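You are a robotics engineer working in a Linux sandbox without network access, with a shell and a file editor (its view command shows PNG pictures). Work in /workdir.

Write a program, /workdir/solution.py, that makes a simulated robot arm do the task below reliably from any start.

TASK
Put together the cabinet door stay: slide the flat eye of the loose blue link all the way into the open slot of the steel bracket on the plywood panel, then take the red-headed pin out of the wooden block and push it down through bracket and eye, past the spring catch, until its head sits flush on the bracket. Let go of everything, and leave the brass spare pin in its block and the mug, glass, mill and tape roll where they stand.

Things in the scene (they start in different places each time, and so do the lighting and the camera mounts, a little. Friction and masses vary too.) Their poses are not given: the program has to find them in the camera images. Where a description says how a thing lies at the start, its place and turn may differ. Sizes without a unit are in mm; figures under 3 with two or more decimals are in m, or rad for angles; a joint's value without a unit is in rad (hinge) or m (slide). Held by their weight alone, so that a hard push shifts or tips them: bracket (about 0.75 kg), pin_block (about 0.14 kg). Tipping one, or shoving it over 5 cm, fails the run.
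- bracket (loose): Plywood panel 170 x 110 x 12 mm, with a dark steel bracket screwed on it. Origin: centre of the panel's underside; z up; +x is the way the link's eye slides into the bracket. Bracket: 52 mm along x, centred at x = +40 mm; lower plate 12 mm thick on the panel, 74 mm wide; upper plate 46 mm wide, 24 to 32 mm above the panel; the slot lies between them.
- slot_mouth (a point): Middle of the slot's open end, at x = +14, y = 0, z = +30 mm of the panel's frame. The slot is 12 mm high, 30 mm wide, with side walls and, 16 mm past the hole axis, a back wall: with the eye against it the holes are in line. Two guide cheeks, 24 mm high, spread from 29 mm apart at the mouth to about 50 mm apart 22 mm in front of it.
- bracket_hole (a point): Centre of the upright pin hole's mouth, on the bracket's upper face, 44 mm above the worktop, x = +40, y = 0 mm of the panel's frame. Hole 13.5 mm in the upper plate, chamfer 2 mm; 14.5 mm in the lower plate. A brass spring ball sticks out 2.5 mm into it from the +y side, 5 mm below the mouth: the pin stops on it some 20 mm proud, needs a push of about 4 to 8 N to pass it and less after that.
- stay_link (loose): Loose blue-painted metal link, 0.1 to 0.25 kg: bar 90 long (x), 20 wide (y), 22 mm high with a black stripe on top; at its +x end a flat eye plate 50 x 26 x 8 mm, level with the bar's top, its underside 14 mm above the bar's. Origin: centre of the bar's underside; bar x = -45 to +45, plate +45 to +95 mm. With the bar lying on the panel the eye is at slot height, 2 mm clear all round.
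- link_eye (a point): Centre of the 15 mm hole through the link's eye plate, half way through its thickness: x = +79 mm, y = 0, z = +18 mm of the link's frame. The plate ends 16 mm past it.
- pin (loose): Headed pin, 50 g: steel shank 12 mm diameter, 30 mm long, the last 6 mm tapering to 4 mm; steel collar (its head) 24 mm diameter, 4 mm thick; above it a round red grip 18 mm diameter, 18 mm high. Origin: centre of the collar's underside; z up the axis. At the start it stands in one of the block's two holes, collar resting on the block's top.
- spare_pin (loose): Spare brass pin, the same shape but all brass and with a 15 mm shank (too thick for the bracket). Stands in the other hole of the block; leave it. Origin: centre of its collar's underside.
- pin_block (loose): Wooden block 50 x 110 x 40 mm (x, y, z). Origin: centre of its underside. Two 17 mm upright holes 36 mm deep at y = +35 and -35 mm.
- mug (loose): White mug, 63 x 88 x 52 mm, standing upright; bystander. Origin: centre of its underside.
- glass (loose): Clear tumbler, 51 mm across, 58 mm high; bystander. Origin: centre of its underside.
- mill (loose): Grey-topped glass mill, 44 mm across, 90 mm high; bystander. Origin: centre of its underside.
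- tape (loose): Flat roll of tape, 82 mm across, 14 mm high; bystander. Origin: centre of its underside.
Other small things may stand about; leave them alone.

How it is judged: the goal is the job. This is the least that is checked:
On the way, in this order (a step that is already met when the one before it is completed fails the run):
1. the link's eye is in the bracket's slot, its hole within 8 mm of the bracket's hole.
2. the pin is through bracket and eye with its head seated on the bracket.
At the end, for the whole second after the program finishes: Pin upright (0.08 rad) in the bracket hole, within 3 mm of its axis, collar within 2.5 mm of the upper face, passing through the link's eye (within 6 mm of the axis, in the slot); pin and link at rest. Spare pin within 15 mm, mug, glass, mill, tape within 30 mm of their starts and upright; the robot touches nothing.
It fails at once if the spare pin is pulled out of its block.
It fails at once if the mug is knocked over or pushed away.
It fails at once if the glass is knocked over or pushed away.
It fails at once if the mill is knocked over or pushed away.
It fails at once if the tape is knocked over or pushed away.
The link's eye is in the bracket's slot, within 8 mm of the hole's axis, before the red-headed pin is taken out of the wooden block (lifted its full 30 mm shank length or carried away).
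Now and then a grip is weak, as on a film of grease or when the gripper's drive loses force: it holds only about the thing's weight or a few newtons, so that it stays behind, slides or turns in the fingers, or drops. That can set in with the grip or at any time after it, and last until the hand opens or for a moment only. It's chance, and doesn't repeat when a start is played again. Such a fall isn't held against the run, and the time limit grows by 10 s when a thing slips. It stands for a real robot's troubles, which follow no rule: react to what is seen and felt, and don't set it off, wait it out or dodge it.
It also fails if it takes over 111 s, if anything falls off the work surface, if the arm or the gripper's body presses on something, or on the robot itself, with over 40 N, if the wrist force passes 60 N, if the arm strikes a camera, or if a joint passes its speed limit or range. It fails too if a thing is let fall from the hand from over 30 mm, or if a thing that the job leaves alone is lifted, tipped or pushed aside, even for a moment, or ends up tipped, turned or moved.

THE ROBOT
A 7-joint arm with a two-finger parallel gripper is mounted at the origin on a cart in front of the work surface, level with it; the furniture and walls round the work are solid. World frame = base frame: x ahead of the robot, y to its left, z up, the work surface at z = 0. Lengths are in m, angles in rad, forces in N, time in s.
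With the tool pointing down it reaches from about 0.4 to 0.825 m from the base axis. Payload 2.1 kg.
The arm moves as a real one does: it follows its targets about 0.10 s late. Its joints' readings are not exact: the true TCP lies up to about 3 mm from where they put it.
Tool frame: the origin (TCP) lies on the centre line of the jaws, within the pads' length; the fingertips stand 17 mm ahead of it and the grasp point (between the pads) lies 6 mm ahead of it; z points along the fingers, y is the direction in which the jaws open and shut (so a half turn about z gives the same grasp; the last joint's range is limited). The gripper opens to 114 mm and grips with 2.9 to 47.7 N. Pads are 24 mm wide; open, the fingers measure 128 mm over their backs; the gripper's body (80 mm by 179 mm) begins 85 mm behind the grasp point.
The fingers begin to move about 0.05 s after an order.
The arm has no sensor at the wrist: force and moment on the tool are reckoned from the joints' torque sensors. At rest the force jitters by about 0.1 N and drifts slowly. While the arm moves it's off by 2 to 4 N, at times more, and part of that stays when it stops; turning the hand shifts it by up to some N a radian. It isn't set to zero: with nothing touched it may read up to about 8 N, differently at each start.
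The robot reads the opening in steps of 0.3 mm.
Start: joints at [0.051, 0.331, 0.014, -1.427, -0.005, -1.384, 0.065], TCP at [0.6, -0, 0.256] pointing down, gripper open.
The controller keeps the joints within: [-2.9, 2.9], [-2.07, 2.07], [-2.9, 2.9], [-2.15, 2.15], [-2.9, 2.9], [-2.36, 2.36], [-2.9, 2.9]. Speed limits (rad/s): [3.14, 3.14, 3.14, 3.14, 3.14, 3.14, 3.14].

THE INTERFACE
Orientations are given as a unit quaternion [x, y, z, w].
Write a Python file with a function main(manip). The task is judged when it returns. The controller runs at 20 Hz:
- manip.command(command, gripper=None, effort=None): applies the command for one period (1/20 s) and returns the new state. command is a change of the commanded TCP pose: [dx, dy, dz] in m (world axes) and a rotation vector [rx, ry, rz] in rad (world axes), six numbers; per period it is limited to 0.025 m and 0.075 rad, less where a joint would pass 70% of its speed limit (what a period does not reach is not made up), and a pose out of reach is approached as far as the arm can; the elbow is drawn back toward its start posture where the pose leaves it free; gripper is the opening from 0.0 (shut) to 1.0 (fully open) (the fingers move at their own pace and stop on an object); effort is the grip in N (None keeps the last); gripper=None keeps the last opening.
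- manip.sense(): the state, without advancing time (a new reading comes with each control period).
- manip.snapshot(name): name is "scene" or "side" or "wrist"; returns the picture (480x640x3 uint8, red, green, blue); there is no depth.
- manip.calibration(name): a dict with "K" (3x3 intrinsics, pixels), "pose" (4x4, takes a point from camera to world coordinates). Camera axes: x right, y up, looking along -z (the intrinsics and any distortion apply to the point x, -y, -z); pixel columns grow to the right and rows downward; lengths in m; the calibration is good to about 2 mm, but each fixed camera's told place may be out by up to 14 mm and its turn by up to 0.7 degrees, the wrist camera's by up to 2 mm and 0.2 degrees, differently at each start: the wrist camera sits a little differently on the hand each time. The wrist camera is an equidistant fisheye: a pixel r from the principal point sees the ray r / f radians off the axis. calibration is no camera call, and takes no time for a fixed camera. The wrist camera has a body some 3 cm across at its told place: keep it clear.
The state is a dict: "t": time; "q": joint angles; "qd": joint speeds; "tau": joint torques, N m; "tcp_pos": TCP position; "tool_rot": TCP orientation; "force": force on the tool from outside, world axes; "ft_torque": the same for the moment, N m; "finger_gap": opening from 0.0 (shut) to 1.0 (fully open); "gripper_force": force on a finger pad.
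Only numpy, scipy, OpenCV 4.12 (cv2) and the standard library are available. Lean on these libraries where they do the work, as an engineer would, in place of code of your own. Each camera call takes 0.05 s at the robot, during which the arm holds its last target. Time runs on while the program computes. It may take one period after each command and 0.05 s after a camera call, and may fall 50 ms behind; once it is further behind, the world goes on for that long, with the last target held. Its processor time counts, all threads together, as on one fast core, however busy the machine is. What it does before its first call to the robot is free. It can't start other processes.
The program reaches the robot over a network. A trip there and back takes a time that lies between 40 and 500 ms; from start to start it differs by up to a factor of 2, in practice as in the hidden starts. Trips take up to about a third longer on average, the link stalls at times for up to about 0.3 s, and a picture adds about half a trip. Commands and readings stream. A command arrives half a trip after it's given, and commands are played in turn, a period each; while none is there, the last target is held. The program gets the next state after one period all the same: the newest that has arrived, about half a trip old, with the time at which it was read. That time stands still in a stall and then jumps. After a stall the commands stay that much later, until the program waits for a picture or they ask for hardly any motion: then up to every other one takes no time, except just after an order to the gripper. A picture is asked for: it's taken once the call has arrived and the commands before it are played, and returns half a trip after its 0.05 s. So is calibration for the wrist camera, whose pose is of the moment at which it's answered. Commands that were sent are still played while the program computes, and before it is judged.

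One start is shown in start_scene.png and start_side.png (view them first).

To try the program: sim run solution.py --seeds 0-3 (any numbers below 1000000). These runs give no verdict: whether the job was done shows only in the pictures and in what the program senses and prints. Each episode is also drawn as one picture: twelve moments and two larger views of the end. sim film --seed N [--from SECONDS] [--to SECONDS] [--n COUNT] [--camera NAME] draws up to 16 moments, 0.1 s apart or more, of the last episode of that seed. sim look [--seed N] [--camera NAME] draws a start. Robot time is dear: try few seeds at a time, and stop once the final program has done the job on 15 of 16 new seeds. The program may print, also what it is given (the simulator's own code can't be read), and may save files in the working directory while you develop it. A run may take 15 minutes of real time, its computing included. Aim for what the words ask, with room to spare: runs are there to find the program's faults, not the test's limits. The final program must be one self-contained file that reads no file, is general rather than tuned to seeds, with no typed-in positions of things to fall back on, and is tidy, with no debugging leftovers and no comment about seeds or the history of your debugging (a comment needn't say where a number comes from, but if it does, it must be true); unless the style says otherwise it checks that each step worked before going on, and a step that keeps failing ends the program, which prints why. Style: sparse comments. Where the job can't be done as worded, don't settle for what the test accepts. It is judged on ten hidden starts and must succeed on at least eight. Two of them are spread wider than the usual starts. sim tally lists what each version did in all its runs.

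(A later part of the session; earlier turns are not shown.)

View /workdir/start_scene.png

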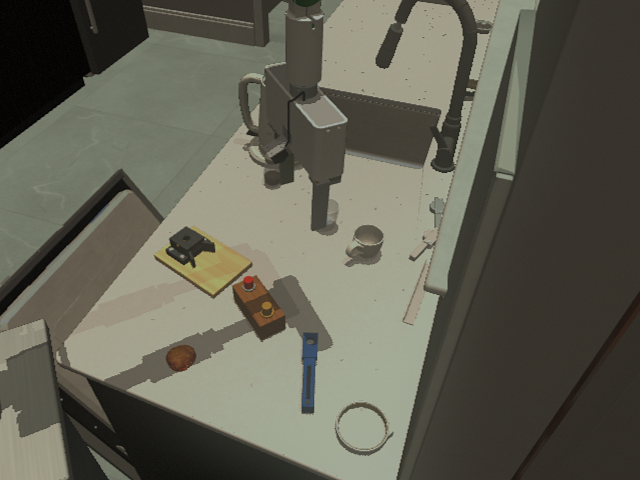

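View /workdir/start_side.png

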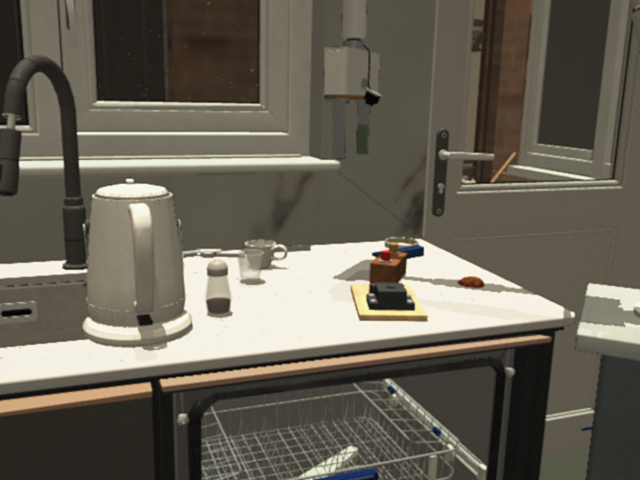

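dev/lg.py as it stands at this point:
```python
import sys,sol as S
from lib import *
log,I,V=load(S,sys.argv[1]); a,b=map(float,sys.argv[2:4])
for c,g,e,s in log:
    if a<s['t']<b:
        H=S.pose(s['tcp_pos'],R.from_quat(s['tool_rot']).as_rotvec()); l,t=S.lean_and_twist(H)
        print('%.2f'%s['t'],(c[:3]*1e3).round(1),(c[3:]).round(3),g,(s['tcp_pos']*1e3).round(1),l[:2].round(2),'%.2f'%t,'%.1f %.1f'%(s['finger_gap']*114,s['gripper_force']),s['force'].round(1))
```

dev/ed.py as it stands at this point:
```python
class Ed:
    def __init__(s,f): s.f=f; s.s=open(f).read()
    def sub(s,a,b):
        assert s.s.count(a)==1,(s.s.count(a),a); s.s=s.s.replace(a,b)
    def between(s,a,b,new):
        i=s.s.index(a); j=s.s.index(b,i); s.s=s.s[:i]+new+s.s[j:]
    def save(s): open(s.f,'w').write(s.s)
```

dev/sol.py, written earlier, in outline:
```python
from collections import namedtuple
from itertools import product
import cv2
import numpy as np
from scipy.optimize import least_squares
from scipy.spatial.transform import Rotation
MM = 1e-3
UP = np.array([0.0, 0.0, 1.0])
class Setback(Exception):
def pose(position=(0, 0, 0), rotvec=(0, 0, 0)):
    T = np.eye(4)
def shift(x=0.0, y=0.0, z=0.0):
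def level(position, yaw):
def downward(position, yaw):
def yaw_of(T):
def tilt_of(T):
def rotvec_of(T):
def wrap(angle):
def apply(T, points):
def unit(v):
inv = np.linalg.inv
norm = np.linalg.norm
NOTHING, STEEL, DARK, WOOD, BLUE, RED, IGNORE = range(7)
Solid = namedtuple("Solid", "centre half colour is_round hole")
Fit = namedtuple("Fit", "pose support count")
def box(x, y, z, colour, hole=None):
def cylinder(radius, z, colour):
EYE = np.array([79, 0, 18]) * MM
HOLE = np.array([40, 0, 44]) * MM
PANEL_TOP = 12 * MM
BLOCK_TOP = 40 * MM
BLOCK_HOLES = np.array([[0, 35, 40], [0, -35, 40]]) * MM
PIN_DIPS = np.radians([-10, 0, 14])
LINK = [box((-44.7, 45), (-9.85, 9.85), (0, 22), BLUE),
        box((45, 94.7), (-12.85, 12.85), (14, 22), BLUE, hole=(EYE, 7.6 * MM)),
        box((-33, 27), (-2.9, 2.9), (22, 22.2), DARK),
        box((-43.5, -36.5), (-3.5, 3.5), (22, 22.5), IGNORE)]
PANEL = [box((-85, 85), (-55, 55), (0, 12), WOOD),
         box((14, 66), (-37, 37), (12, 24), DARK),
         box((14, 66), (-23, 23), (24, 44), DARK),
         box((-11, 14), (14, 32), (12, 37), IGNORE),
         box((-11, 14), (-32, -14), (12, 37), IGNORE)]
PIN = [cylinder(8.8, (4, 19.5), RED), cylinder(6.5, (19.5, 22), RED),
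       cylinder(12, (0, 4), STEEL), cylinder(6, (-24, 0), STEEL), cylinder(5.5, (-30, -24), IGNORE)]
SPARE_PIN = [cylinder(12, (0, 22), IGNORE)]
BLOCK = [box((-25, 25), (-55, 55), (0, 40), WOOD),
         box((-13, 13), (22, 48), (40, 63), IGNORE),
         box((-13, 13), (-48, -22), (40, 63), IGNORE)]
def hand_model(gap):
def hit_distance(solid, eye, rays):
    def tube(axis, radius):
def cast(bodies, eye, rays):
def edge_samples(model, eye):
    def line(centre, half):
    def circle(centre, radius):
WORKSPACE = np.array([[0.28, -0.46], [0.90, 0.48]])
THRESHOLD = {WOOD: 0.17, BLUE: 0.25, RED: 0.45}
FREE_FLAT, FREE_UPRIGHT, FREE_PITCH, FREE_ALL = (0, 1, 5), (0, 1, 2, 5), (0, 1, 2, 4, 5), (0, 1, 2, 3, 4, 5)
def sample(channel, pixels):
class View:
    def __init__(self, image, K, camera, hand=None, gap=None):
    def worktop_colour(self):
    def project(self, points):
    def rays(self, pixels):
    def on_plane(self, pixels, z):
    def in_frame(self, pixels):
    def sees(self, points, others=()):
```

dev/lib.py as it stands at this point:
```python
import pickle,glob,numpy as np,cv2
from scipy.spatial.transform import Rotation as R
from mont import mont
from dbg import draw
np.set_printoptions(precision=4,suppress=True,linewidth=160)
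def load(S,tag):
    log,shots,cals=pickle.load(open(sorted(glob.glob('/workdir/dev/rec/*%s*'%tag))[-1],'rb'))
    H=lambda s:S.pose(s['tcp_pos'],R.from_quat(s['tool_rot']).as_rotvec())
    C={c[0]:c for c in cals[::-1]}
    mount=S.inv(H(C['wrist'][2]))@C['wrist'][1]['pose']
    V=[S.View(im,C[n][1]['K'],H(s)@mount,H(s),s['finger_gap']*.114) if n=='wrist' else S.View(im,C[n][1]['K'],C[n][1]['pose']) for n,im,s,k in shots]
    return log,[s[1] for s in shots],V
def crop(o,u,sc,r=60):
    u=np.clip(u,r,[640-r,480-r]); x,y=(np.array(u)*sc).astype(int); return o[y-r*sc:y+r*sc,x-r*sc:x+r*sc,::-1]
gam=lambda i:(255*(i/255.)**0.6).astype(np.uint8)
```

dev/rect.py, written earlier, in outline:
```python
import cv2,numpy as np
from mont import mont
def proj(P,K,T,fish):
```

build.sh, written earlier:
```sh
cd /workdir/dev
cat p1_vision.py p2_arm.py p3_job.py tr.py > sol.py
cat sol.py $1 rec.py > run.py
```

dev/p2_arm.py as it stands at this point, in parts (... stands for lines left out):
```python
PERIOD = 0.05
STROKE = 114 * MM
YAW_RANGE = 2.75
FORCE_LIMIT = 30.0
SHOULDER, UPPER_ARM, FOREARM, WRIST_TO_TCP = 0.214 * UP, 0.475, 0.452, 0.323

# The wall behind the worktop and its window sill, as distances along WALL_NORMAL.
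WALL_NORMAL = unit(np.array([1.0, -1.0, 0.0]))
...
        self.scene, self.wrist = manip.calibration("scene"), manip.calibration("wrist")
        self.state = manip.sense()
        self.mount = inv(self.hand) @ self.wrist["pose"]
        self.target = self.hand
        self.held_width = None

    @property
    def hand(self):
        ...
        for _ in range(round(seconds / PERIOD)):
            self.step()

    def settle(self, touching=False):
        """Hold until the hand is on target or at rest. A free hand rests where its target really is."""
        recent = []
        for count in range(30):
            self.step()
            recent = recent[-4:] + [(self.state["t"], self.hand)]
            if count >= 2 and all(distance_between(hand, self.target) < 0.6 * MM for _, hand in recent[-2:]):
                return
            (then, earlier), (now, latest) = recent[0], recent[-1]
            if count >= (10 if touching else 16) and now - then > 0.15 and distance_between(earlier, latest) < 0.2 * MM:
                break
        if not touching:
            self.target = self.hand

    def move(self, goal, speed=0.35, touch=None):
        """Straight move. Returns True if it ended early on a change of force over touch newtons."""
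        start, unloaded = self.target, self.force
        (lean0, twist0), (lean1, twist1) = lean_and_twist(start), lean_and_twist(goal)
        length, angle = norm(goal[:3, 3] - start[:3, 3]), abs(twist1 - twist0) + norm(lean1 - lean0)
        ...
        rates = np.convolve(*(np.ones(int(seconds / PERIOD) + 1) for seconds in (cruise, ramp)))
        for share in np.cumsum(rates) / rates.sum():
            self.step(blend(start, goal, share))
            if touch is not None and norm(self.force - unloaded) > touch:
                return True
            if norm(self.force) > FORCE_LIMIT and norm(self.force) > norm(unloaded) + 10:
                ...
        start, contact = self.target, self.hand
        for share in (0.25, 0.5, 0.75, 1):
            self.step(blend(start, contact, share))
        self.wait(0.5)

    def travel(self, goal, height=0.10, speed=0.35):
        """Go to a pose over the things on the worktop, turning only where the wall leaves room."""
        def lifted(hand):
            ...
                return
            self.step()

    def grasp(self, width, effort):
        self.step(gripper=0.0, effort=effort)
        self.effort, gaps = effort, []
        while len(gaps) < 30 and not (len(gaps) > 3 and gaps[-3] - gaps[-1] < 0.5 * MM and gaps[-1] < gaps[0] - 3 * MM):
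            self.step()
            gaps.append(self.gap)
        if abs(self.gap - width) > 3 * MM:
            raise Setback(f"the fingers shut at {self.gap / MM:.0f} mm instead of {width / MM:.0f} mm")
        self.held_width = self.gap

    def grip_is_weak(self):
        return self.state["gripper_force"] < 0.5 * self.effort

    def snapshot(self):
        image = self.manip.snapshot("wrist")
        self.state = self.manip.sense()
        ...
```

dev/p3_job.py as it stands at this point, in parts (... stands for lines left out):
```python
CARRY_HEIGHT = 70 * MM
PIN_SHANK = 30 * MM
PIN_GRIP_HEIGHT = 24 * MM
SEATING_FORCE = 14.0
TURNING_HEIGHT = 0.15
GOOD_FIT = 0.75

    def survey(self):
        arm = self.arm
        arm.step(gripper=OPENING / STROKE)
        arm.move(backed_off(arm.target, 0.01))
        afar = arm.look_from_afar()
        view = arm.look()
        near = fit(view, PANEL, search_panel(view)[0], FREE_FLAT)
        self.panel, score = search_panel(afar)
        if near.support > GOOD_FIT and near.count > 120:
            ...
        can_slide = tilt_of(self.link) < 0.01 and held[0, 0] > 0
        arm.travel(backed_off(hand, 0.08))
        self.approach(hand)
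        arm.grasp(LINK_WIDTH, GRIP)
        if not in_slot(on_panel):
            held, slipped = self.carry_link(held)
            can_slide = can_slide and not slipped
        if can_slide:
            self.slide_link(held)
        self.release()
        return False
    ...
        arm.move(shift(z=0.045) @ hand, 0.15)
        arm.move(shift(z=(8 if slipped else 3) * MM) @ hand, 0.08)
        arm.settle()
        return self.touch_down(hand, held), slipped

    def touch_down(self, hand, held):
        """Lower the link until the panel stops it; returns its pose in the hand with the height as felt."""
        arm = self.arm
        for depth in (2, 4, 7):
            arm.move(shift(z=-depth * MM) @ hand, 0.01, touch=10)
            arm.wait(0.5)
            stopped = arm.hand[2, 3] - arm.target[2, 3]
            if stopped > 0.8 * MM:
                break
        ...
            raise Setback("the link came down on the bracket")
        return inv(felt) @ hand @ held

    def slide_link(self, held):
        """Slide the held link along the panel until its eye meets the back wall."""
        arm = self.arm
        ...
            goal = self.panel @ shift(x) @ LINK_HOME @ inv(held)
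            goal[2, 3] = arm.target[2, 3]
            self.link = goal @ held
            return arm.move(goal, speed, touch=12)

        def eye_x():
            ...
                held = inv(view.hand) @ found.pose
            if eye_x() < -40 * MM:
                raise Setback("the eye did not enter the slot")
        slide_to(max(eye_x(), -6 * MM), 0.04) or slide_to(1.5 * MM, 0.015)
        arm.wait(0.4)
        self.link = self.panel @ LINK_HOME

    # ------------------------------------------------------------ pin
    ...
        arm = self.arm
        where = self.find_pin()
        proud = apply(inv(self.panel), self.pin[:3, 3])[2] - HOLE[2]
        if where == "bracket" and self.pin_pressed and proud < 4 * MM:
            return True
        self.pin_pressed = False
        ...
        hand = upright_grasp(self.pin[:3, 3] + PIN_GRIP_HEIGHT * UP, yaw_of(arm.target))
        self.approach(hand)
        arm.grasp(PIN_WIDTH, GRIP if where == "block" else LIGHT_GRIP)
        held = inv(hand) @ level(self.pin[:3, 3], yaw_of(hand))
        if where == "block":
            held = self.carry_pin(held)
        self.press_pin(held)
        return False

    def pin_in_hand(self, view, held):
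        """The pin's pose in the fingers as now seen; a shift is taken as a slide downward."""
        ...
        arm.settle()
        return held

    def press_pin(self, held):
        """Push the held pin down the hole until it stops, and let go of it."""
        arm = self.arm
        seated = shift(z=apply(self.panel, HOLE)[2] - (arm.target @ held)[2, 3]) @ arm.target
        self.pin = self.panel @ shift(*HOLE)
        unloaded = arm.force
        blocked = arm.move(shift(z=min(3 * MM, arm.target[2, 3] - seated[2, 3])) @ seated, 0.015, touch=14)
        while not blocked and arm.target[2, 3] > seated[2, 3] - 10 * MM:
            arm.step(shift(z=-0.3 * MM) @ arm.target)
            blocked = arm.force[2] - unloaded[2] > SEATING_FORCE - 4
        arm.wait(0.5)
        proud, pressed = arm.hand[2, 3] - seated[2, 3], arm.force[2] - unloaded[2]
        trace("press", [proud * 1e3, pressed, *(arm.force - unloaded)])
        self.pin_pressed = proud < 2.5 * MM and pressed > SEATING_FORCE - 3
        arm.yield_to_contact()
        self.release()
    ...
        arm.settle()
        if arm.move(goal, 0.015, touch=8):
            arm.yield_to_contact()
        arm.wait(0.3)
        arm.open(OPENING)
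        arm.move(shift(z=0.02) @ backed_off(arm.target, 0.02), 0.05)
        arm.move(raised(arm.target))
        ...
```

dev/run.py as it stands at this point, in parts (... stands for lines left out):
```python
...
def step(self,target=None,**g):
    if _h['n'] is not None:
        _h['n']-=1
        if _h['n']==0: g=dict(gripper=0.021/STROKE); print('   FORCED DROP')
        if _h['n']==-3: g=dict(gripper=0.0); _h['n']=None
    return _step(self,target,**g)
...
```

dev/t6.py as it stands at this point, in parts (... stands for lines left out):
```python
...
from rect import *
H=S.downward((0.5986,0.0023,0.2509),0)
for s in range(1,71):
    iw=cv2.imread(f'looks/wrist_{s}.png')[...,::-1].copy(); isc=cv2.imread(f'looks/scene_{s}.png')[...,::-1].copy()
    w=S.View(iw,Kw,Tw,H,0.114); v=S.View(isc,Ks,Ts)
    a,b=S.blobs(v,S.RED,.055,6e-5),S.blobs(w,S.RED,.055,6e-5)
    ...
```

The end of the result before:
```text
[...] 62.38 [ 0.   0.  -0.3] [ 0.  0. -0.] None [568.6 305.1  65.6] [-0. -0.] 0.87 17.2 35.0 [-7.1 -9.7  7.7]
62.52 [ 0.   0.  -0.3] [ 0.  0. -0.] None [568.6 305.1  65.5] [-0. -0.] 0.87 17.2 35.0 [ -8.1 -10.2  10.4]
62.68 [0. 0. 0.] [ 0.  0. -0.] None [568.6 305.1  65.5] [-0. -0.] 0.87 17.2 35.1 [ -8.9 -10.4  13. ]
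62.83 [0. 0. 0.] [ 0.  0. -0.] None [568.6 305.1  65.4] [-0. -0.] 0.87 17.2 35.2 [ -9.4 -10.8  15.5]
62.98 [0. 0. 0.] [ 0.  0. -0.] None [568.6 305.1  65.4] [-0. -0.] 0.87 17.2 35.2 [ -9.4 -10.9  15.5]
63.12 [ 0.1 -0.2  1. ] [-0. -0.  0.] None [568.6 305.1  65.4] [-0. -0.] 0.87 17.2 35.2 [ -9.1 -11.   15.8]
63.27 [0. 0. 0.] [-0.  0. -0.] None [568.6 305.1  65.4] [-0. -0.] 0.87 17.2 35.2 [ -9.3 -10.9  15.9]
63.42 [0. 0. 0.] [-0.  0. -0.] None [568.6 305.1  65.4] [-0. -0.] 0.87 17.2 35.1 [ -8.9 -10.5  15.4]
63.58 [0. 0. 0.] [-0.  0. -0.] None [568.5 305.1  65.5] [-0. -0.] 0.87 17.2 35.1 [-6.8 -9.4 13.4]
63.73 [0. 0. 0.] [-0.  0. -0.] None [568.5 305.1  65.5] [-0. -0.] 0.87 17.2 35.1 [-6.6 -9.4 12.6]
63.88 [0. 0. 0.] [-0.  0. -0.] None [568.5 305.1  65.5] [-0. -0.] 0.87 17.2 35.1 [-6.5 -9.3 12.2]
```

```bash
cd /workdir/dev; python3 lg.py 095613 16.6 22.0 | awk 'NR%2==0' | cut -c1-150
```

```text
16.66 [-0.   0.2 -1.4] [ 0. -0. -0.] None [600.  147.9  92. ] [ 0. -0.] 1.09 19.8 35.0 [-1.1 -1.4  1.9]
16.76 [ 0.   0.  -3.8] [ 0. -0. -0.] None [600.2 148.   91. ] [-0.  0.] 1.09 19.8 35.0 [-0.8 -1.5  1.5]
16.86 [ 0.   0.  -3.8] [ 0. -0. -0.] None [601.2 148.9  86.2] [ 0. -0.] 1.09 19.8 35.0 [-0.8 -0.9  1.2]
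16.96 [ 0.   0.  -3.8] [ 0. -0. -0.] None [602.1 150.3  80.7] [ 0.   -0.01] 1.09 19.8 35.0 [-0.3 -1.6  1.5]
17.06 [ 0.   0.  -3.8] [ 0. -0. -0.] None [601.2 150.7  74.8] [ 0. -0.] 1.09 19.8 35.0 [-0.8 -1.2 -0.2]
17.16 [ 0.   0.  -3.8] [ 0. -0. -0.] None [600.2 150.9  67. ] [ 0. -0.] 1.09 19.8 35.0 [-0.3 -1.7  0.5]
17.26 [ 0.   0.  -1.9] [ 0. -0. -0.] None [599.7 151.   59.5] [ 0. -0.] 1.09 19.8 35.0 [-0.9 -1.5  1.9]
17.36 [0. 0. 0.] [ 0. -0. -0.] None [599.8 150.3  51.8] [ 0. -0.] 1.09 19.8 35.0 [-1.1 -3.3  3.2]
17.46 [0. 0. 0.] [ 0. -0. -0.] None [599.8 149.9  44.1] [ 0. -0.] 1.09 19.8 35.0 [-2.1 -1.   2.2]
17.56 [0. 0. 0.] [ 0. -0. -0.] None [599.7 149.5  38.1] [ 0. -0.] 1.09 19.8 35.0 [-1.2 -0.9  0.3]
17.66 [0. 0. 0.] [ 0. -0. -0.] None [599.7 149.1  37.3] [ 0. -0.] 1.09 19.8 35.0 [-1.2 -0.2  2. ]
17.76 [0. 0. 0.] [ 0. -0. -0.] None [599.9 149.1  37.3] [ 0. -0.] 1.09 19.8 35.0 [-0.9 -0.1  1.6]
17.86 [0. 0. 0.] [ 0. -0. -0.] None [599.8 149.2  37.3] [ 0. -0.] 1.09 19.8 35.0 [-0.7 -0.2  2.3]
17.96 [0. 0. 0.] [ 0. -0. -0.] None [599.8 149.3  37.4] [ 0. -0.] 1.09 19.8 35.0 [-0.9 -0.3  1.9]
18.06 [0. 0. 0.] [ 0. -0. -0.] None [599.7 149.4  37.4] [ 0. -0.] 1.09 19.8 35.0 [-0.8 -0.3  1.9]
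18.16 [0. 0. 0.] [ 0. -0. -0.] None [599.7 149.4  37.3] [ 0. -0.] 1.09 19.8 35.0 [-0.3 -1.   1.6]
18.26 [-0.1 -0.  -0.5] [-0.  0.  0.] None [599.6 149.4  37.2] [ 0. -0.] 1.09 19.8 35.0 [-0.5 -1.4  2. ]
18.36 [-0.1 -0.  -0.5] [-0.  0.  0.] None [599.4 149.3  37.1] [ 0. -0.] 1.09 19.8 35.0 [-0.  -1.5  2. ]
18.46 [-0.1 -0.  -0.5] [-0.  0.  0.] None [599.3 149.3  37. ] [ 0. -0.] 1.09 19.8 35.0 [ 0.1 -1.6  2.1]
18.56 [-0.1 -0.  -0.5] [-0.  0.  0.] None [599.1 149.3  36.4] [-0.  0.] 1.09 19.8 35.0 [ 0.3 -1.5  1.5]
18.66 [-0.1 -0.  -0.5] [-0.  0.  0.] None [599.5 149.4  35.7] [ 0. -0.] 1.09 19.8 35.0 [-0.3 -1.4  0.3]
18.76 [0. 0. 0.] [ 0. -0. -0.] None [599.8 149.5  34.9] [ 0. -0.] 1.09 19.8 35.0 [-1.1 -2.   0.1]
18.86 [0. 0. 0.] [ 0. -0. -0.] None [600.  149.6  34.2] [ 0. -0.] 1.09 19.8 35.0 [ 0.  -2.6  0.8]
18.96 [0. 0. 0.] [ 0. -0. -0.] None [600.2 149.7  33.4] [ 0. -0.] 1.09 19.8 35.0 [-0.4 -2.2  0.4]
19.06 [0. 0. 0.] [ 0. -0. -0.] None [599.8 149.6  32.7] [ 0. -0.] 1.09 19.8 35.0 [ 0.3 -1.8  0.8]
19.16 [0. 0. 0.] [ 0. -0. -0.] None [599.8 149.6  32.7] [ 0. -0.] 1.09 19.8 35.0 [ 0.1 -1.9  1.5]
19.26 [ 0.   0.  -0.5] [ 0. -0. -0.] None [599.8 149.6  32.7] [ 0. -0.] 1.09 19.8 35.0 [ 0.1 -1.9  1.6]
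19.36 [ 0.   0.  -0.5] [ 0. -0. -0.] None [599.8 149.6  32.7] [ 0. -0.] 1.09 19.8 35.0 [ 0.1 -1.8  1.8]
19.46 [0. 0. 0.] [ 0. -0. -0.] None [599.8 149.5  32.7] [ 0. -0.] 1.09 19.8 35.0 [ 0.4 -1.5  2.1]
19.56 [0. 0. 0.] [ 0. -0. -0.] None [599.8 149.5  32.6] [ 0. -0.] 1.09 19.8 35.0 [-0.4 -1.5  5.4]
19.66 [0. 0. 0.] [ 0. -0. -0.] None [599.7 149.5  32.6] [-0. -0.] 1.09 19.8 35.0 [-0.8 -0.9  9.5]
19.76 [0. 0. 0.] [ 0. -0. -0.] None [599.7 149.5  32.6] [-0. -0.] 1.09 19.8 35.0 [-0.7 -0.8 10.1]
19.86 [0. 0. 0.] [ 0. -0. -0.] None [599.7 149.5  32.6] [-0. -0.] 1.09 19.8 35.0 [-0.6 -0.8  9.9]
19.96 [0.  0.  0.9] [ 0. -0. -0.] None [599.7 149.5  32.6] [-0. -0.] 1.09 19.8 35.0 [-0.5 -0.6  9.7]
20.06 [0.  0.  0.9] [ 0. -0. -0.] None [599.7 149.5  32.6] [-0. -0.] 1.09 19.8 35.0 [-0.5 -0.6  9.5]
20.16 [-0.  0.  0.] [ 0. -0. -0.] None [599.7 149.5  32.6] [-0. -0.] 1.09 19.8 35.0 [-0.6 -0.8  9.2]
20.26 [0.2 1.  0. ] [-0. -0.  0.] None [599.7 149.5  32.6] [-0. -0.] 1.09 19.8 35.0 [-0.5 -1.   9.1]
20.36 [0.2 1.  0. ] [ 0. -0.  0.] None [599.7 149.5  32.6] [-0. -0.] 1.09 19.8 35.0 [-0.5 -1.   9. ]
20.46 [0.2 1.  0. ] [0. 0. 0.] None [599.7 149.5  32.6] [-0. -0.] 1.09 19.8 35.0 [-0.2 -1.2  8.6]
20.56 [0.2 1.  0. ] [-0.  0.  0.] None [599.7 149.5  32.6] [-0. -0.] 1.09 19.8 35.0 [-0.1 -1.   6.4]
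20.66 [0.2 1.  0. ] [ 0.  0. -0.] None [599.8 149.6  32.6] [-0.  0.] 1.09 19.8 35.0 [-0.5 -3.6  7. ]
20.76 [0.2 1.  0. ] [-0.  0. -0.] None [599.8 149.7  32.8] [-0.01  0.  ] 1.09 19.8 35.0 [-0.6 -4.2  5.9]
20.86 [0.2 1.  0. ] [ 0.  0. -0.] None [599.8 150.8  32.8] [-0.01  0.  ] 1.08 19.8 35.0 [-1.  -3.2  6.5]
20.96 [0. 0. 0.] [ 0.  0. -0.] None [600.6 152.   32.8] [-0.01  0.  ] 1.08 19.8 35.0 [-2.7 -4.1  7.2]
21.06 [0. 0. 0.] [ 0.  0. -0.] None [601.7 155.5  32.7] [-0.01  0.  ] 1.08 19.8 35.0 [ 0.  -2.6  5.9]
21.16 [0. 0. 0.] [ 0.  0. -0.] None [602.3 160.2  32.7] [-0.  0.] 1.07 19.8 35.0 [ 0.7 -5.   6.3]
21.26 [0. 0. 0.] [ 0.  0. -0.] None [602.5 164.5  32.6] [-0.  0.] 1.06 19.8 35.0 [-0.4 -4.6  6.2]
21.36 [0. 0. 0.] [ 0.  0. -0.] None [602.3 166.5  32.6] [0. 0.] 1.06 19.8 35.0 [-0.9 -3.7  4.9]
21.46 [0. 0. 0.] [ 0.  0. -0.] None [602.3 166.5  32.6] [0. 0.] 1.06 19.8 35.0 [-1.  -4.3  5.1]
21.56 [0. 0. 0.] [ 0.  0. -0.] None [602.3 166.5  32.6] [0. 0.] 1.06 19.8 35.0 [-1.  -3.5  5. ]
```

```bash
cd /workdir/dev; python3 - <<'E'
from ed import Ed
e=Ed('p2_arm.py')
e.sub("FORCE_LIMIT = 30.0\n","FORCE_LIMIT = 30.0\nSTART = downward((0.6, 0.0, 0.256), 0.0)\n")
e.sub("        self.target = self.hand\n        self.held_width = None\n","        self.target = START if distance_between(START, self.hand) < 10 * MM else self.hand\n        self.held_width, self.effort = None, 0.0\n")
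e.between("    def settle(self","    def move(",'''    def settle(self, touching=False):
        """Hold until the hand is on target or at rest."""
        recent = []
        for count in range(30):
            self.step()
            recent = recent[-4:] + [(self.state["t"], self.hand)]
            if count >= 2 and all(distance_between(hand, self.target) < 0.7 * MM for _, hand in recent[-2:]):
                return
            (then, earlier), (now, latest) = recent[0], recent[-1]
            if count >= 12 and now - then > 0.15 and distance_between(earlier, latest) < 0.2 * MM:
                break
        # More than joint friction explains: the controller has dropped part of a move.
        if not touching and distance_between(self.hand, self.target) > 4 * MM:
            trace("REBASE", (self.hand[:3, 3] - self.target[:3, 3]) * 1e3)
            self.target = self.hand

''')
e.sub('"""Straight move. Returns True if it ended early on a change of force over touch newtons."""','"""Straight move. Returns True if it ended early because it met over touch newtons of resistance."""')
e.sub("if touch is not None and norm(self.force - unloaded) > touch:","if touch is not None and (unloaded - self.force) @ unit(goal[:3, 3] - start[:3, 3]) > touch:")
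e.between("    def grasp(self","    def grip_is_weak",'''    def grasp(self, width, effort):
        self.effort, opening, gaps = effort, self.gap, {}
        self.step(gripper=0.0, effort=effort)
        for _ in range(40):
            self.step()
            gaps[self.state["t"]] = self.gap
            latest = list(gaps.values())[-3:]
            if len(latest) == 3 and np.ptp(latest) < 0.5 * MM and self.gap < opening - 3 * MM:
                break
        if abs(self.gap - width) > 3 * MM:
            raise Setback(f"the fingers shut at {self.gap / MM:.0f} mm instead of {width / MM:.0f} mm")
        self.held_width = self.gap

''')
e.save()

e=Ed('p3_job.py')
e.between("    def touch_down(","    def slide_link(",'''    def touch_down(self, hand):
        """Lower the link until the panel stops it, then hold it just clear."""
        arm = self.arm
        touched = arm.move(shift(z=-7 * MM) @ hand, 0.008, touch=4)
        arm.wait(0.3)
        height = arm.hand[2, 3] - hand[2, 3]
        trace("touch", [touched, height * 1e3, (arm.hand[2, 3] - arm.target[2, 3]) * 1e3])
        arm.move(shift(z=height + 0.5 * MM) @ hand, 0.02)
        if height > 9 * MM:
            raise Setback("the link came down on the bracket")
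        return shift(z=height) @ hand

''')
e.sub("        return self.touch_down(hand, held), slipped","        return inv(self.touch_down(hand)) @ self.link, slipped")
e.sub('''        arm.grasp(LINK_WIDTH, GRIP)
        if not in_slot(on_panel):
''','''        arm.grasp(LINK_WIDTH, GRIP)
        held = inv(shift(*arm.hand[:3, 3] - hand[:3, 3]) @ hand) @ hand @ held
        if in_slot(on_panel):
            arm.move(shift(z=arm.hand[2, 3] + 0.5 * MM - hand[2, 3]) @ hand)
        else:
''')
e.sub("return arm.move(goal, speed, touch=12)","return arm.move(goal, speed, touch=10)")
e.sub('''slide_to(1.5 * MM, 0.015)
        arm.wait(0.4)
''','''slide_to(2.5 * MM, 0.015)
        arm.settle(touching=True)
        trace("slid", [*apply(inv(self.panel) @ arm.hand @ held, EYE) * 1e3, *arm.force])
        arm.yield_to_contact()
''')
e.sub("held = inv(hand) @ level(self.pin[:3, 3], yaw_of(hand))","held = inv(shift(z=arm.hand[2, 3] - hand[2, 3]) @ hand) @ level(self.pin[:3, 3], yaw_of(hand))")
e.sub("self.pin_pressed and proud < 4 * MM","self.pin_pressed and proud < 6 * MM")
e.sub('''        if where == "block":
            held = self.carry_pin(held)
        self.press_pin(held)
''','''        if where == "block":
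            self.press_pin(self.carry_pin(held), 1.5 * MM)
        else:
            self.press_pin(held, 4.5 * MM)
''')
e.sub('''    def press_pin(self, held):
        """Push the held pin down the hole until it stops, and let go of it."""''','''    def press_pin(self, held, doubt):
        """Push the held pin down until it stops and let go; doubt is how well its height is known."""''')
e.sub("proud < 2.5 * MM and pressed > SEATING_FORCE - 3","proud < doubt and pressed > CATCH_FORCE + 2")
e.sub("unloaded[2] > SEATING_FORCE - 4","unloaded[2] > CATCH_FORCE + 3")
e.sub("SEATING_FORCE = 14.0","CATCH_FORCE = 8.0")
e.sub("0.015, touch=14)","0.015, touch=CATCH_FORCE + 6)")
e.sub("        arm.wait(0.5)\n        proud,","        arm.wait(0.3)\n        proud,")
e.sub("""        arm.step(gripper=OPENING / STROKE)
        arm.move(backed_off(arm.target, 0.01))
        afar = arm.look_from_afar()
        view = arm.look()
""","""        view, afar = arm.snapshot(), arm.look_from_afar()
        arm.step(gripper=OPENING / STROKE)
""")
e.save()
e=Ed('p2_arm.py'); e.sub("        self.wait(0.5)\n\n    def travel","        self.wait(0.2)\n\n    def travel"); e.save()
E
cat > hook_link.py <<'E'

# ---- development: open the fingers for a moment while the link is carried, and over the hole with the pin
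_travel=Arm.travel; _step=Arm.step; _h={'n':None,'link':0,'pin':0}
def travel(self,goal,height=0.10,speed=0.35):
    if speed==0.22 and _h['link']<1:
        _h['link']+=1; n=max(norm(goal[:3,3]-self.target[:3,3])/0.22,abs(lean_and_twist(goal)[1]-lean_and_twist(self.target)[1])/1.2)/0.05
        _h['n']=int(n*np.random.default_rng().uniform(0.45,1.1))
    _travel(self,goal,height,speed)
    if speed==0.25 and _h['pin']<1: _h['pin']+=1; _h['n']=5
def step(self,target=None,**g):
    if _h['n'] is not None:
        _h['n']-=1
        if _h['n']==0: g=dict(gripper=(self.gap+0.003)/STROKE); print('   FORCED DROP')
        if _h['n']==-3: g=dict(gripper=0.0); _h['n']=None
    return _step(self,target,**g)
Arm.travel=travel; Arm.step=step
E
sh build.sh hook_link.py
cat > t10.py <<'E'
import sol as S
from lib import *
from rect import *
H=S.downward((0.5986,0.0023,0.2509),0); o=[]
for s in range(1,71):
    v=S.View(cv2.imread(f'looks/scene_{s}.png')[...,::-1].copy(),Ks,Ts); P=S.search_panel(v)[0]
    g=S.apply(P@S.LINK_AT_MOUTH,S.LINK_HOLD); o.append((round(float(np.hypot(*g[:2])),3),s))
print(sorted(o)[:8],sorted(o)[-3:])
E
python3 t10.py; cd ..; time sim run dev/run.py --seeds 12,17,26,65 | grep -v -e 'held firm' -e ' panel \[' -e 'pin slide' -e 'pin held' -e gripped
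```

```text
[(0.466, 20), (0.48, 2), (0.48, 21), (0.485, 53), (0.497, 15), (0.505, 29), (0.509, 67), (0.515, 65)] [(0.719, 45), (0.735, 42), (0.75, 9)]
seed 12: ran (83.51 s, 1.92 s of it while the program computed)
  peaks (forces smoothed over 0.04 s; joint_speed as a share of its limit): {'wrist_N': 15.34, 'joint_speed': 0.71}
  printed:
         3.7 #2 link [ 585.7 -173.6   -0.1] [-0.    -0.    -1.823] 1.00 355
         3.7 #2 eye miss [-495.01  -97.2   -26.1 ]
       FORCED DROP
        10.2 #4 held slipped [ -4.5   1.2 -18.4] [ 0.008 -0.072 -0.04 ] 0.75 299
        13.9 #4 touch [ 1.   -0.69  1.18]
        16.9 #5 link in slot [588.7 121.3  12.3] [0.    0.    1.199] 0.94 354
        16.9 #5 eye miss [-55.08  -8.82 -14.  ]
        21.4 #6 entered [-81.2  -0.6  12.9] [-0.     0.006 -0.001] 0.79 233
        23.5 #6 slid [36.14 -2.13 30.44 -0.6  -5.33  4.92]
        26.4 #7 link in slot [604.3 173.4  12.8] [0.    0.    1.266] 1.00 336
        26.4 #7 eye miss [-41.76  -0.51 -14.  ]
        30.2 #8 entered [-73.2   0.2  11.9] [ 0.     0.    -0.001] 1.00 212
        32.7 #8 slid [41.64 -1.26 29.86  1.1  -2.67  1.05]
        35.5 #9 link in slot [618.1 216.1  13. ] [0.   0.   1.26] 1.00 234
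        35.5 #9 eye miss [  0.47  -0.87 -14.  ]
        37.5 #10 block [602.8  23.2  -0.3] [-0.    -0.    -2.924] 1.00 151
        37.5 #10 pin in block [ 0.4 36.3 40. ] [0.    0.    2.924] 1.00 67
       FORCED DROP
    43.1 s, putting the pin in: it slipped out of the fingers
        50.0 #16 pin lying [568.1 226.1  25.5] [-1.838 -0.907 -1.542] 0.80 145
        50.0 #16 dip [-10.]
        50.0 #16 plan [-0.48  0.37  0.    0.53  0.8  -0.8   0.    0.82]
        58.0 #17 pin leaning [-0.5 -0.1  0.7] [-0.     0.007  0.   ] 0.97 79
        58.1 #17 block [2.4 1.  0. ] [ 0.     0.    -0.033] 1.00 30
        66.3 #18 block [602.2  23.3   0.2] [-0.    -0.    -2.938] 1.00 156
        66.3 #18 pin in block [-0.4 36.  40. ] [0.    0.    2.938] 1.00 67
        78.5 #21 press [-0.77 14.52 -0.29 -5.35 14.52]
        81.7 #22 pin in bracket [39.8 -0.8 45.5] [0. 0. 0.] 0.99 67
    The link is in the slot and the pin is seated.
    END t=82.0 rec 100202_9868
seed 17: ran (77.03 s, 4.77 s of it while the program computed)
  peaks (forces smoothed over 0.04 s; joint_speed as a share of its limit): {'wrist_N': 2.79, 'joint_speed': 0.67}
  printed:
         3.4 #2 link [498.7 -29.6  -0.3] [0.    0.    0.354] 1.00 355
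         3.4 #2 eye miss [-274.15    0.35  -26.3 ]
       FORCED DROP
    7.2 s, putting the link in the slot: it slipped out of the fingers
        13.6 #5 link [594.8  90.1   7.4] [-0.   -0.   -2.32] 0.31 362
        13.8 #5 link flat [594.8  90.1   7.4] [-0.   -0.   -2.32] 0.31 362
        13.8 #5 link aslant [592.5  89.8  19.3] [ 0.457  0.3   -2.212] 0.43 373
        15.9 #6 link [590.4  84.8   6.3] [-0.    -0.    -2.266] 0.31 335
        16.1 #6 link flat [557.5  48.8  16.7] [0.    0.    0.871] 0.32 343
        16.1 #6 link aslant [605.7  97.3  -9.6] [ 0.533  0.038 -2.277] 0.44 348
        18.3 #7 link [591.8  87.2   1. ] [-0.    -0.    -2.315] 0.29 338
        18.4 #7 link flat [559.   50.4  12.6] [0.    0.    0.869] 0.31 342
        18.4 #7 link aslant [604.3  95.2  -7.7] [ 0.548  0.019 -2.275] 0.43 349
        20.1 #8 link [592.6  86.9  -0.2] [-0.   -0.   -2.27] 0.29 336
        20.3 #8 link flat [558.9  50.4  12.7] [0.    0.    0.869] 0.30 343
        20.3 #8 link aslant [604.5  95.9  -8.6] [ 0.534  0.034 -2.277] 0.45 349
    20.1 s, putting the link in the slot: the link cannot be made out
        22.2 #9 link [591.5  86.9   2. ] [-0.    -0.    -2.315] 0.29 338
        22.3 #9 link flat [558.6  50.   14. ] [0.   0.   0.87] 0.30 342
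        22.3 #9 link aslant [604.5  95.4  -8.1] [ 0.543  0.023 -2.275] 0.45 349
        23.9 #10 link [592.6  86.8  -0.2] [-0.   -0.   -2.27] 0.30 336
        24.1 #10 link flat [559.1  50.4  11.7] [0.    0.    0.869] 0.31 343
        24.1 #10 link aslant [604.5  95.7  -8.2] [ 0.543  0.039 -2.275] 0.44 349
        25.5 #11 link [591.6  85.9   3.3] [-0.    -0.    -2.267] 0.31 336
        25.6 #11 link flat [591.6  85.9   3.3] [-0.    -0.    -2.267] 0.31 336
        25.6 #11 link aslant [604.6  95.4  -8.4] [ 0.542  0.017 -2.276] 0.45 348
        27.7 #12 link [592.8  86.9  -0.3] [-0.    -0.    -2.271] 0.31 336
        27.8 #12 link flat [558.9  50.2  13.3] [0.    0.    0.869] 0.31 343
        27.8 #12 link aslant [603.9  95.1  -7.4] [ 0.503  0.027 -2.277] 0.46 375
    27.6 s, putting the link in the slot: the link cannot be made out
        30.0 #13 link [593.   87.1  -0.2] [-0.   -0.   -2.27] 0.29 336
        30.1 #13 link flat [559.1  50.4  13.6] [0.    0.    0.869] 0.32 343
        30.1 #13 link aslant [557.2  48.8  17.8] [-0.003  0.082  0.858] 0.43 388
        34.6 #14 link [595.9  93.2  -0.1] [-0.    -0.    -2.314] 0.35 330
        34.8 #14 link flat [595.9  93.2  -0.1] [-0.    -0.    -2.314] 0.35 330
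        34.8 #14 link aslant [597.1  92.7   9.7] [ 0.194 -0.005 -2.309] 0.43 379
        39.1 #15 link [594.1  89.5   8.4] [-0.    -0.    -2.265] 0.30 391
        39.3 #15 link flat [561.3  53.    7.4] [0.    0.    0.865] 0.36 352
        39.3 #15 link aslant [560.2  51.9  19.5] [-0.058  0.132  0.851] 0.44 399
        43.3 #16 link [595.6  91.    0. ] [-0.    -0.    -2.316] 0.36 330
        43.5 #16 link flat [595.6  91.    0. ] [-0.    -0.    -2.316] 0.36 330
        43.5 #16 link aslant [597.3  90.7   6.9] [ 0.149 -0.032 -2.313] 0.42 377
    43.2 s, putting the link in the slot: the link cannot be made out
        47.6 #17 link [594.7  90.2   7.7] [-0.    -0.    -2.322] 0.28 355
        47.8 #17 link flat [561.7  53.4  12.8] [0.    0.    0.871] 0.29 331
        47.8 #17 link aslant [560.7  52.8  19.5] [-0.06   0.161  0.845] 0.44 402
        52.5 #18 link [595.8  91.2  -0.9] [-0.    -0.    -2.314] 0.35 353
        52.7 #18 link flat [595.8  91.2  -0.9] [-0.    -0.    -2.314] 0.35 353
        52.7 #18 link aslant [599.6  93.7  26. ] [ 0.295  0.105 -2.269] 0.45 394
        57.0 #19 link [592.7  87.9  10. ] [-0.    -0.    -2.315] 0.34 340
        57.2 #19 link flat [592.7  87.9  10. ] [-0.    -0.    -2.315] 0.34 340
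        57.2 #19 link aslant [593.8  86.2  12.8] [ 0.884  0.261 -2.186] 0.45 376
        59.3 #20 link [538.4  26.5   8.3] [0.    0.    0.874] 0.23 320
        59.4 #20 link flat [587.   81.7  -0.2] [-0.    -0.    -2.316] 0.29 322
        59.4 #20 link aslant [610.3 102.1 -10.6] [ 0.352 -0.055 -2.301] 0.45 331
    59.2 s, putting the link in the slot: the link cannot be made out
        65.1 #22 link [594.9  90.4   7.7] [-0.    -0.    -2.322] 0.30 354
        65.2 #22 link flat [594.9  90.4   7.7] [-0.    -0.    -2.322] 0.30 354
        65.2 #22 link aslant [592.4  89.6  21.5] [ 0.486  0.289 -2.206] 0.45 373
        67.8 #23 link [591.4  86.1   1.4] [-0.    -0.    -2.318] 0.30 336
        68.0 #23 link flat [558.3  49.3  13.9] [0.   0.   0.87] 0.33 342
        68.0 #23 link aslant [607.1  98.4 -11. ] [ 0.534  0.039 -2.279] 0.46 360
        72.5 #25 link [594.9  90.4   7.6] [-0.    -0.    -2.322] 0.30 355
        72.7 #25 link flat [594.9  90.4   7.6] [-0.    -0.    -2.322] 0.30 355
        72.7 #25 link aslant [589.9  87.3  30.1] [ 0.627  0.326 -2.172] 0.42 427
        75.4 #26 link [589.9  83.4   2.2] [-0.    -0.    -2.274] 0.32 332
        75.5 #26 link flat [589.9  83.4   2.2] [-0.    -0.    -2.274] 0.32 332
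        75.5 #26 link aslant [608.  100.4 -12.2] [ 0.408  0.013 -2.295] 0.45 344
    75.3 s, putting the link in the slot: the link cannot be made out
    Stopped: putting the link in the slot keeps failing: the link cannot be made out
    END t=75.6 rec 100138_7162
seed 26: ran (76.49 s, 4.73 s of it while the program computed)
  peaks (forces smoothed over 0.04 s; joint_speed as a share of its limit): {'wrist_N': 2.98, 'joint_speed': 0.34}
  printed:
         3.1 #2 link [ 563.1 -183.5   -0.8] [ 0.     0.    -0.035] 1.00 356
         3.1 #2 eye miss [-416.91   75.96  -26.78]
       FORCED DROP
    7.6 s, putting the link in the slot: it slipped out of the fingers
        13.1 #5 link [568.5  52.8  -1.3] [ 0.     0.    -1.344] 0.35 309
        13.3 #5 link flat [568.5  52.8  -1.3] [ 0.     0.    -1.344] 0.35 309
        13.3 #5 link aslant [568.   53.5  26.3] [ 0.175  0.297 -1.321] 0.45 381
        18.0 #6 link [568.8  51.3  13.2] [ 0.     0.    -1.337] 0.35 337
        18.2 #6 link flat [568.8  51.3  13.2] [ 0.     0.    -1.337] 0.35 337
        18.2 #6 link aslant [565.3  64.8  -3.8] [ 0.272  0.427 -1.272] 0.42 377
        20.2 #7 link [567.6  57.5   6.1] [ 0.     0.    -1.345] 0.36 350
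        20.4 #7 link flat [567.6  57.5   6.1] [ 0.     0.    -1.345] 0.36 350
        20.4 #7 link aslant [567.8  55.1  22.3] [ 0.311  0.422 -1.297] 0.46 397
        23.1 #8 link [568.6  52.    0.9] [ 0.     0.    -1.341] 0.36 335
        23.2 #8 link flat [568.6  52.    0.9] [ 0.     0.    -1.341] 0.36 335
        23.2 #8 link aslant [564.7  65.   -4.7] [ 0.107  0.235 -1.307] 0.42 370
    23.0 s, putting the link in the slot: the link cannot be made out
        25.6 #9 link [567.5  57.5   5.7] [ 0.     0.    -1.342] 0.34 348
        25.7 #9 link flat [567.5  57.5   5.7] [ 0.     0.    -1.342] 0.34 348
        25.7 #9 link aslant [568.   53.9  22.6] [ 0.341  0.455 -1.294] 0.45 393
        28.5 #10 link [568.6  51.4   0.4] [ 0.     0.    -1.341] 0.35 335
        28.7 #10 link flat [568.6  51.4   0.4] [ 0.     0.    -1.341] 0.35 335
        28.7 #10 link aslant [564.5  65.4  -4.9] [ 0.101  0.223 -1.309] 0.43 368
        31.5 #11 link [567.7  57.4   6.4] [ 0.     0.    -1.344] 0.34 347
        31.6 #11 link flat [567.7  57.4   6.4] [ 0.     0.    -1.344] 0.34 347
        31.6 #11 link aslant [568.1  54.5  22.8] [ 0.326  0.436 -1.295] 0.46 395
        34.3 #12 link [568.6  51.5   0.9] [ 0.     0.    -1.341] 0.36 336
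        34.5 #12 link flat [568.6  51.5   0.9] [ 0.     0.    -1.341] 0.36 336
        34.5 #12 link aslant [564.7  64.5  -4.1] [ 0.095  0.221 -1.309] 0.44 369
    34.2 s, putting the link in the slot: the link cannot be made out
        37.3 #13 link [567.7  57.4   5.8] [ 0.     0.    -1.346] 0.35 348
        37.4 #13 link flat [567.7  57.4   5.8] [ 0.     0.    -1.346] 0.35 348
        37.4 #13 link aslant [568.1  54.7  21.3] [ 0.321  0.431 -1.297] 0.45 393
        40.2 #14 link [568.5  51.9   0.3] [ 0.    0.   -1.34] 0.35 335
        40.3 #14 link flat [568.5  51.9   0.3] [ 0.    0.   -1.34] 0.35 335
        40.3 #14 link aslant [564.8  64.3  -4.1] [ 0.098  0.219 -1.31 ] 0.43 371
        43.0 #15 link [567.7  57.5   6.1] [ 0.     0.    -1.346] 0.34 348
        43.2 #15 link flat [567.7  57.5   6.1] [ 0.     0.    -1.346] 0.34 348
        43.2 #15 link aslant [568.1  54.5  22.9] [ 0.327  0.438 -1.295] 0.47 392
        45.9 #16 link [568.6  51.6   0.6] [ 0.     0.    -1.341] 0.35 334
        46.1 #16 link flat [568.6  51.6   0.6] [ 0.     0.    -1.341] 0.35 334
        46.1 #16 link aslant [565.5  61.6  -1.1] [ 0.09   0.181 -1.316] 0.45 410
    45.8 s, putting the link in the slot: the link cannot be made out
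        48.3 #17 link [567.9  55.4   9.2] [ 0.     0.    -1.336] 0.30 338
        48.5 #17 link flat [580.7   8.7   7.4] [0.    0.    1.794] 0.31 349
        48.5 #17 link aslant [581.9   6.4  21.8] [-0.186  0.027  1.797] 0.42 395
        53.4 #18 link [568.8  53.3  -0.8] [ 0.     0.    -1.301] 0.34 404
        53.5 #18 link flat [568.8  53.3  -0.8] [ 0.     0.    -1.301] 0.34 404
        53.5 #18 link aslant [569.7  54.8  10.3] [ 0.149  0.064 -1.35 ] 0.40 374
        57.9 #19 link [567.5  57.5   5.9] [ 0.     0.    -1.343] 0.33 360
        58.1 #19 link flat [567.5  57.5   5.9] [ 0.     0.    -1.343] 0.33 360
        58.1 #19 link aslant [570.5  56.9  16.6] [ 0.393  0.283 -1.336] 0.41 373
        60.6 #20 link [581.2   5.   13.4] [0.    0.    1.793] 0.27 345
        60.7 #20 link flat [568.4  52.8   1. ] [ 0.     0.    -1.342] 0.35 336
        60.7 #20 link aslant [565.   63.6  -3.7] [ 0.105  0.233 -1.31 ] 0.41 372
    60.5 s, putting the link in the slot: the link cannot be made out
        63.1 #21 link [567.6  57.4   6.2] [ 0.     0.    -1.343] 0.34 352
        63.3 #21 link flat [567.6  57.4   6.2] [ 0.     0.    -1.343] 0.34 352
        63.3 #21 link aslant [581.4   8.8  23.5] [-0.248  0.077  1.799] 0.42 400
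        67.7 #22 link [567.9  57.7   5. ] [ 0.     0.    -1.352] 0.28 349
        67.8 #22 link flat [567.9  57.7   5. ] [ 0.     0.    -1.352] 0.28 349
        67.8 #22 link aslant [567.5  59.7  26. ] [ 0.121  0.217 -1.329] 0.38 342
        72.6 #23 link [567.8  55.8   1.2] [ 0.     0.    -1.343] 0.39 339
        72.8 #23 link flat [567.8  55.8   1.2] [ 0.     0.    -1.343] 0.39 339
        72.8 #23 link aslant [582.1   5.1  23.6] [-0.184  0.038  1.795] 0.43 396
        74.8 #24 link [567.6  57.7   5.7] [ 0.     0.    -1.343] 0.32 354
        74.9 #24 link flat [567.6  57.7   5.7] [ 0.     0.    -1.343] 0.32 354
        74.9 #24 link aslant [570.6  56.6  18.9] [ 0.404  0.295 -1.329] 0.41 374
    74.7 s, putting the link in the slot: the link cannot be made out
    Stopped: putting the link in the slot keeps failing: the link cannot be made out
    END t=75.0 rec 100143_1876
seed 65: ran (95.87 s, 5.5 s of it while the program computed)
  peaks (forces smoothed over 0.04 s; joint_speed as a share of its limit): {'wrist_N': 2.73, 'joint_speed': 0.48}
  printed:
         4.1 #2 link [636.9 -25.7   0.1] [0.    0.    1.648] 0.99 355
         4.1 #2 eye miss [-195.24 -191.04  -25.88]
       FORCED DROP
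    8.8 s, putting the link in the slot: it slipped out of the fingers
        15.2 #5 link [497.4 173.4  18.2] [-0.    -0.    -1.591] 0.25 344
        15.3 #5 link flat [497.7 123.3  18.7] [0.    0.    1.587] 0.31 330
        15.3 #5 link aslant [500.6 155.5  15. ] [ 0.694  0.481 -1.514] 0.40 354
        18.3 #6 link [498.8  83.5   5.3] [0.    0.    1.565] 0.23 319
        18.5 #6 link flat [497.  184.1 -22.4] [ 0.     0.    -1.559] 0.42 137
        18.5 #6 link aslant [498.6 120.9  13.6] [-0.25   0.19   1.569] 0.49 295
        22.6 #8 link [495.8 168.8 -32.9] [ 0.     0.    -1.527] 0.28 218
        22.8 #8 link flat [497.4 122.6  18.5] [0.    0.    1.588] 0.31 329
        22.8 #8 link aslant [498.5 158.6  41.3] [ 0.646  0.529 -1.476] 0.42 392
        25.7 #9 link [498.6 107.   20.4] [0.    0.    1.577] 0.37 300
        25.8 #9 link flat [498.6 107.   20.4] [0.    0.    1.577] 0.37 300
        25.8 #9 link aslant [499.4 192.    5.9] [ 0.419  0.302 -1.564] 0.46 335
    25.6 s, putting the link in the slot: the link cannot be made out
        27.6 #10 link [497.7 168.5   1.9] [-0.   -0.   -1.59] 0.27 336
        27.8 #10 link flat [497.4 117.9  17.5] [0.    0.    1.582] 0.35 332
        27.8 #10 link aslant [498.8 160.6  39.8] [ 0.845  0.661 -1.443] 0.39 363
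        32.2 #11 link [496.8 171.1   1.8] [-0.    -0.    -1.586] 0.32 330
        32.5 #11 link flat [496.8 171.1   1.8] [-0.    -0.    -1.586] 0.32 330
        32.5 #11 link aslant [498.  171.7  25.8] [ 0.258  0.194 -1.576] 0.42 401
        36.9 #12 link [496.3 177.9 -31.9] [ 0.     0.    -1.527] 0.40 198
        37.1 #12 link flat [496.3 177.9 -31.9] [ 0.     0.    -1.527] 0.40 198
        37.1 #12 link aslant [497.3 115.5  24. ] [-0.165  0.174  1.567] 0.45 385
        41.0 #14 link [498.  172.8  19.3] [-0.    -0.    -1.603] 0.24 363
        41.2 #14 link flat [497.8 122.7  19.6] [0.    0.    1.588] 0.30 328
        41.2 #14 link aslant [497.6 121.3  23.8] [-0.164  0.176  1.571] 0.36 348
    41.0 s, putting the link in the slot: the link cannot be made out
        45.5 #15 link [496.6 166.6  -8.1] [-0.    -0.    -1.581] 0.28 330
        45.6 #15 link flat [496.6 166.6  -8.1] [-0.    -0.    -1.581] 0.28 330
        45.6 #15 link aslant [498.1 171.7  16.1] [ 0.204  0.106 -1.587] 0.46 377
        50.0 #16 link [497.7 168.9  18.7] [ 0.     0.    -1.535] 0.29 414
        50.1 #16 link flat [497.4 120.4  21. ] [0.    0.    1.585] 0.37 342
        50.1 #16 link aslant [497.7 118.2  24. ] [-0.154  0.137  1.57 ] 0.38 341
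        54.4 #17 link [496.3 154.4 -34.2] [ 0.     0.    -1.563] 0.32 216
        54.6 #17 link flat [496.3 154.4 -34.2] [ 0.     0.    -1.563] 0.32 216
        54.6 #17 link aslant [497.4 137.3  22.5] [ 0.572  0.607 -1.493] 0.44 314
        59.7 #18 link [496.8 107.3  16. ] [0.    0.    1.574] 0.46 342
        59.9 #18 link flat [497.6 187.4 -24.9] [ 0.     0.    -1.542] 0.61 157
        59.9 #18 link aslant [497.5 103.   11.5] [-0.153  0.124  1.558] 0.42 301
    59.6 s, putting the link in the slot: the link cannot be made out
        64.0 #20 link [497.6 172.8  18.9] [-0.    -0.    -1.603] 0.24 357
        64.2 #20 link flat [497.4 122.6  18.9] [0.    0.    1.588] 0.31 329
        64.2 #20 link aslant [500.5 156.8  12. ] [ 0.714  0.45  -1.52 ] 0.43 363
        67.4 #21 link [498.2  77.    8.6] [0.    0.    1.599] 0.25 318
        67.5 #21 link flat [497.  183.7 -21.9] [ 0.    0.   -1.56] 0.43 136
        67.5 #21 link aslant [499.  125.6  15.3] [-0.302  0.203  1.567] 0.49 285
        71.6 #23 link [497.5 172.8  18.6] [ 0.    0.   -1.54] 0.26 352
        71.8 #23 link flat [497.3 122.8  18.9] [0.    0.    1.588] 0.32 330
        71.8 #23 link aslant [498.4 159.2  42.5] [ 0.641  0.523 -1.478] 0.42 393
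        74.7 #24 link [498.4 107.3  20.5] [0.    0.    1.579] 0.36 303
        74.9 #24 link flat [496.7 184.9 -25.7] [ 0.     0.    -1.559] 0.38 151
        74.9 #24 link aslant [499.5 190.6  10. ] [ 0.469  0.346 -1.558] 0.46 335
    74.7 s, putting the link in the slot: the link cannot be made out
        78.7 #26 link [497.4 172.8  18.7] [-0.  -0.  -1.6] 0.26 355
        78.9 #26 link flat [497.4 122.7  19. ] [0.    0.    1.587] 0.31 330
        78.9 #26 link aslant [497.  121.2  24. ] [-0.157  0.186  1.568] 0.44 400
        83.0 #27 link [496.9 177.2   8.2] [-0.    -0.    -1.588] 0.36 336
        83.2 #27 link flat [496.9 177.2   8.2] [-0.    -0.    -1.588] 0.36 336
        83.2 #27 link aslant [500.  130.3 -14. ] [ 0.539  0.139 -1.578] 0.44 297
        89.7 #29 link [497.9 172.6  18.7] [ 0.    0.   -1.54] 0.28 345
        89.9 #29 link flat [497.6 122.5  19.2] [0.    0.    1.586] 0.31 329
        89.9 #29 link aslant [499.5 152.5  28.9] [ 0.736  0.594 -1.471] 0.38 383
        94.1 #30 link [496.9 170.8   0.9] [-0.    -0.    -1.585] 0.31 330
        94.3 #30 link flat [496.9 170.8   0.9] [-0.    -0.    -1.585] 0.31 330
        94.3 #30 link aslant [498.3 169.8  13.1] [ 0.211  0.111 -1.586] 0.46 377
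    94.0 s, putting the link in the slot: the link cannot be made out
    Stopped: putting the link in the slot keeps failing: the link cannot be made out
    END t=94.4 rec 100228_2739
seed 12 drawn, picture: /workdir/pics/film_17_12.png
seed 17 drawn, picture: /workdir/pics/film_17_17.png
seed 26 drawn, picture: /workdir/pics/film_17_26.png
seed 65 drawn, picture: /workdir/pics/film_17_65.png
4 run

real	3m33.699s
user	0m0.037s
sys	0m0.001s
```

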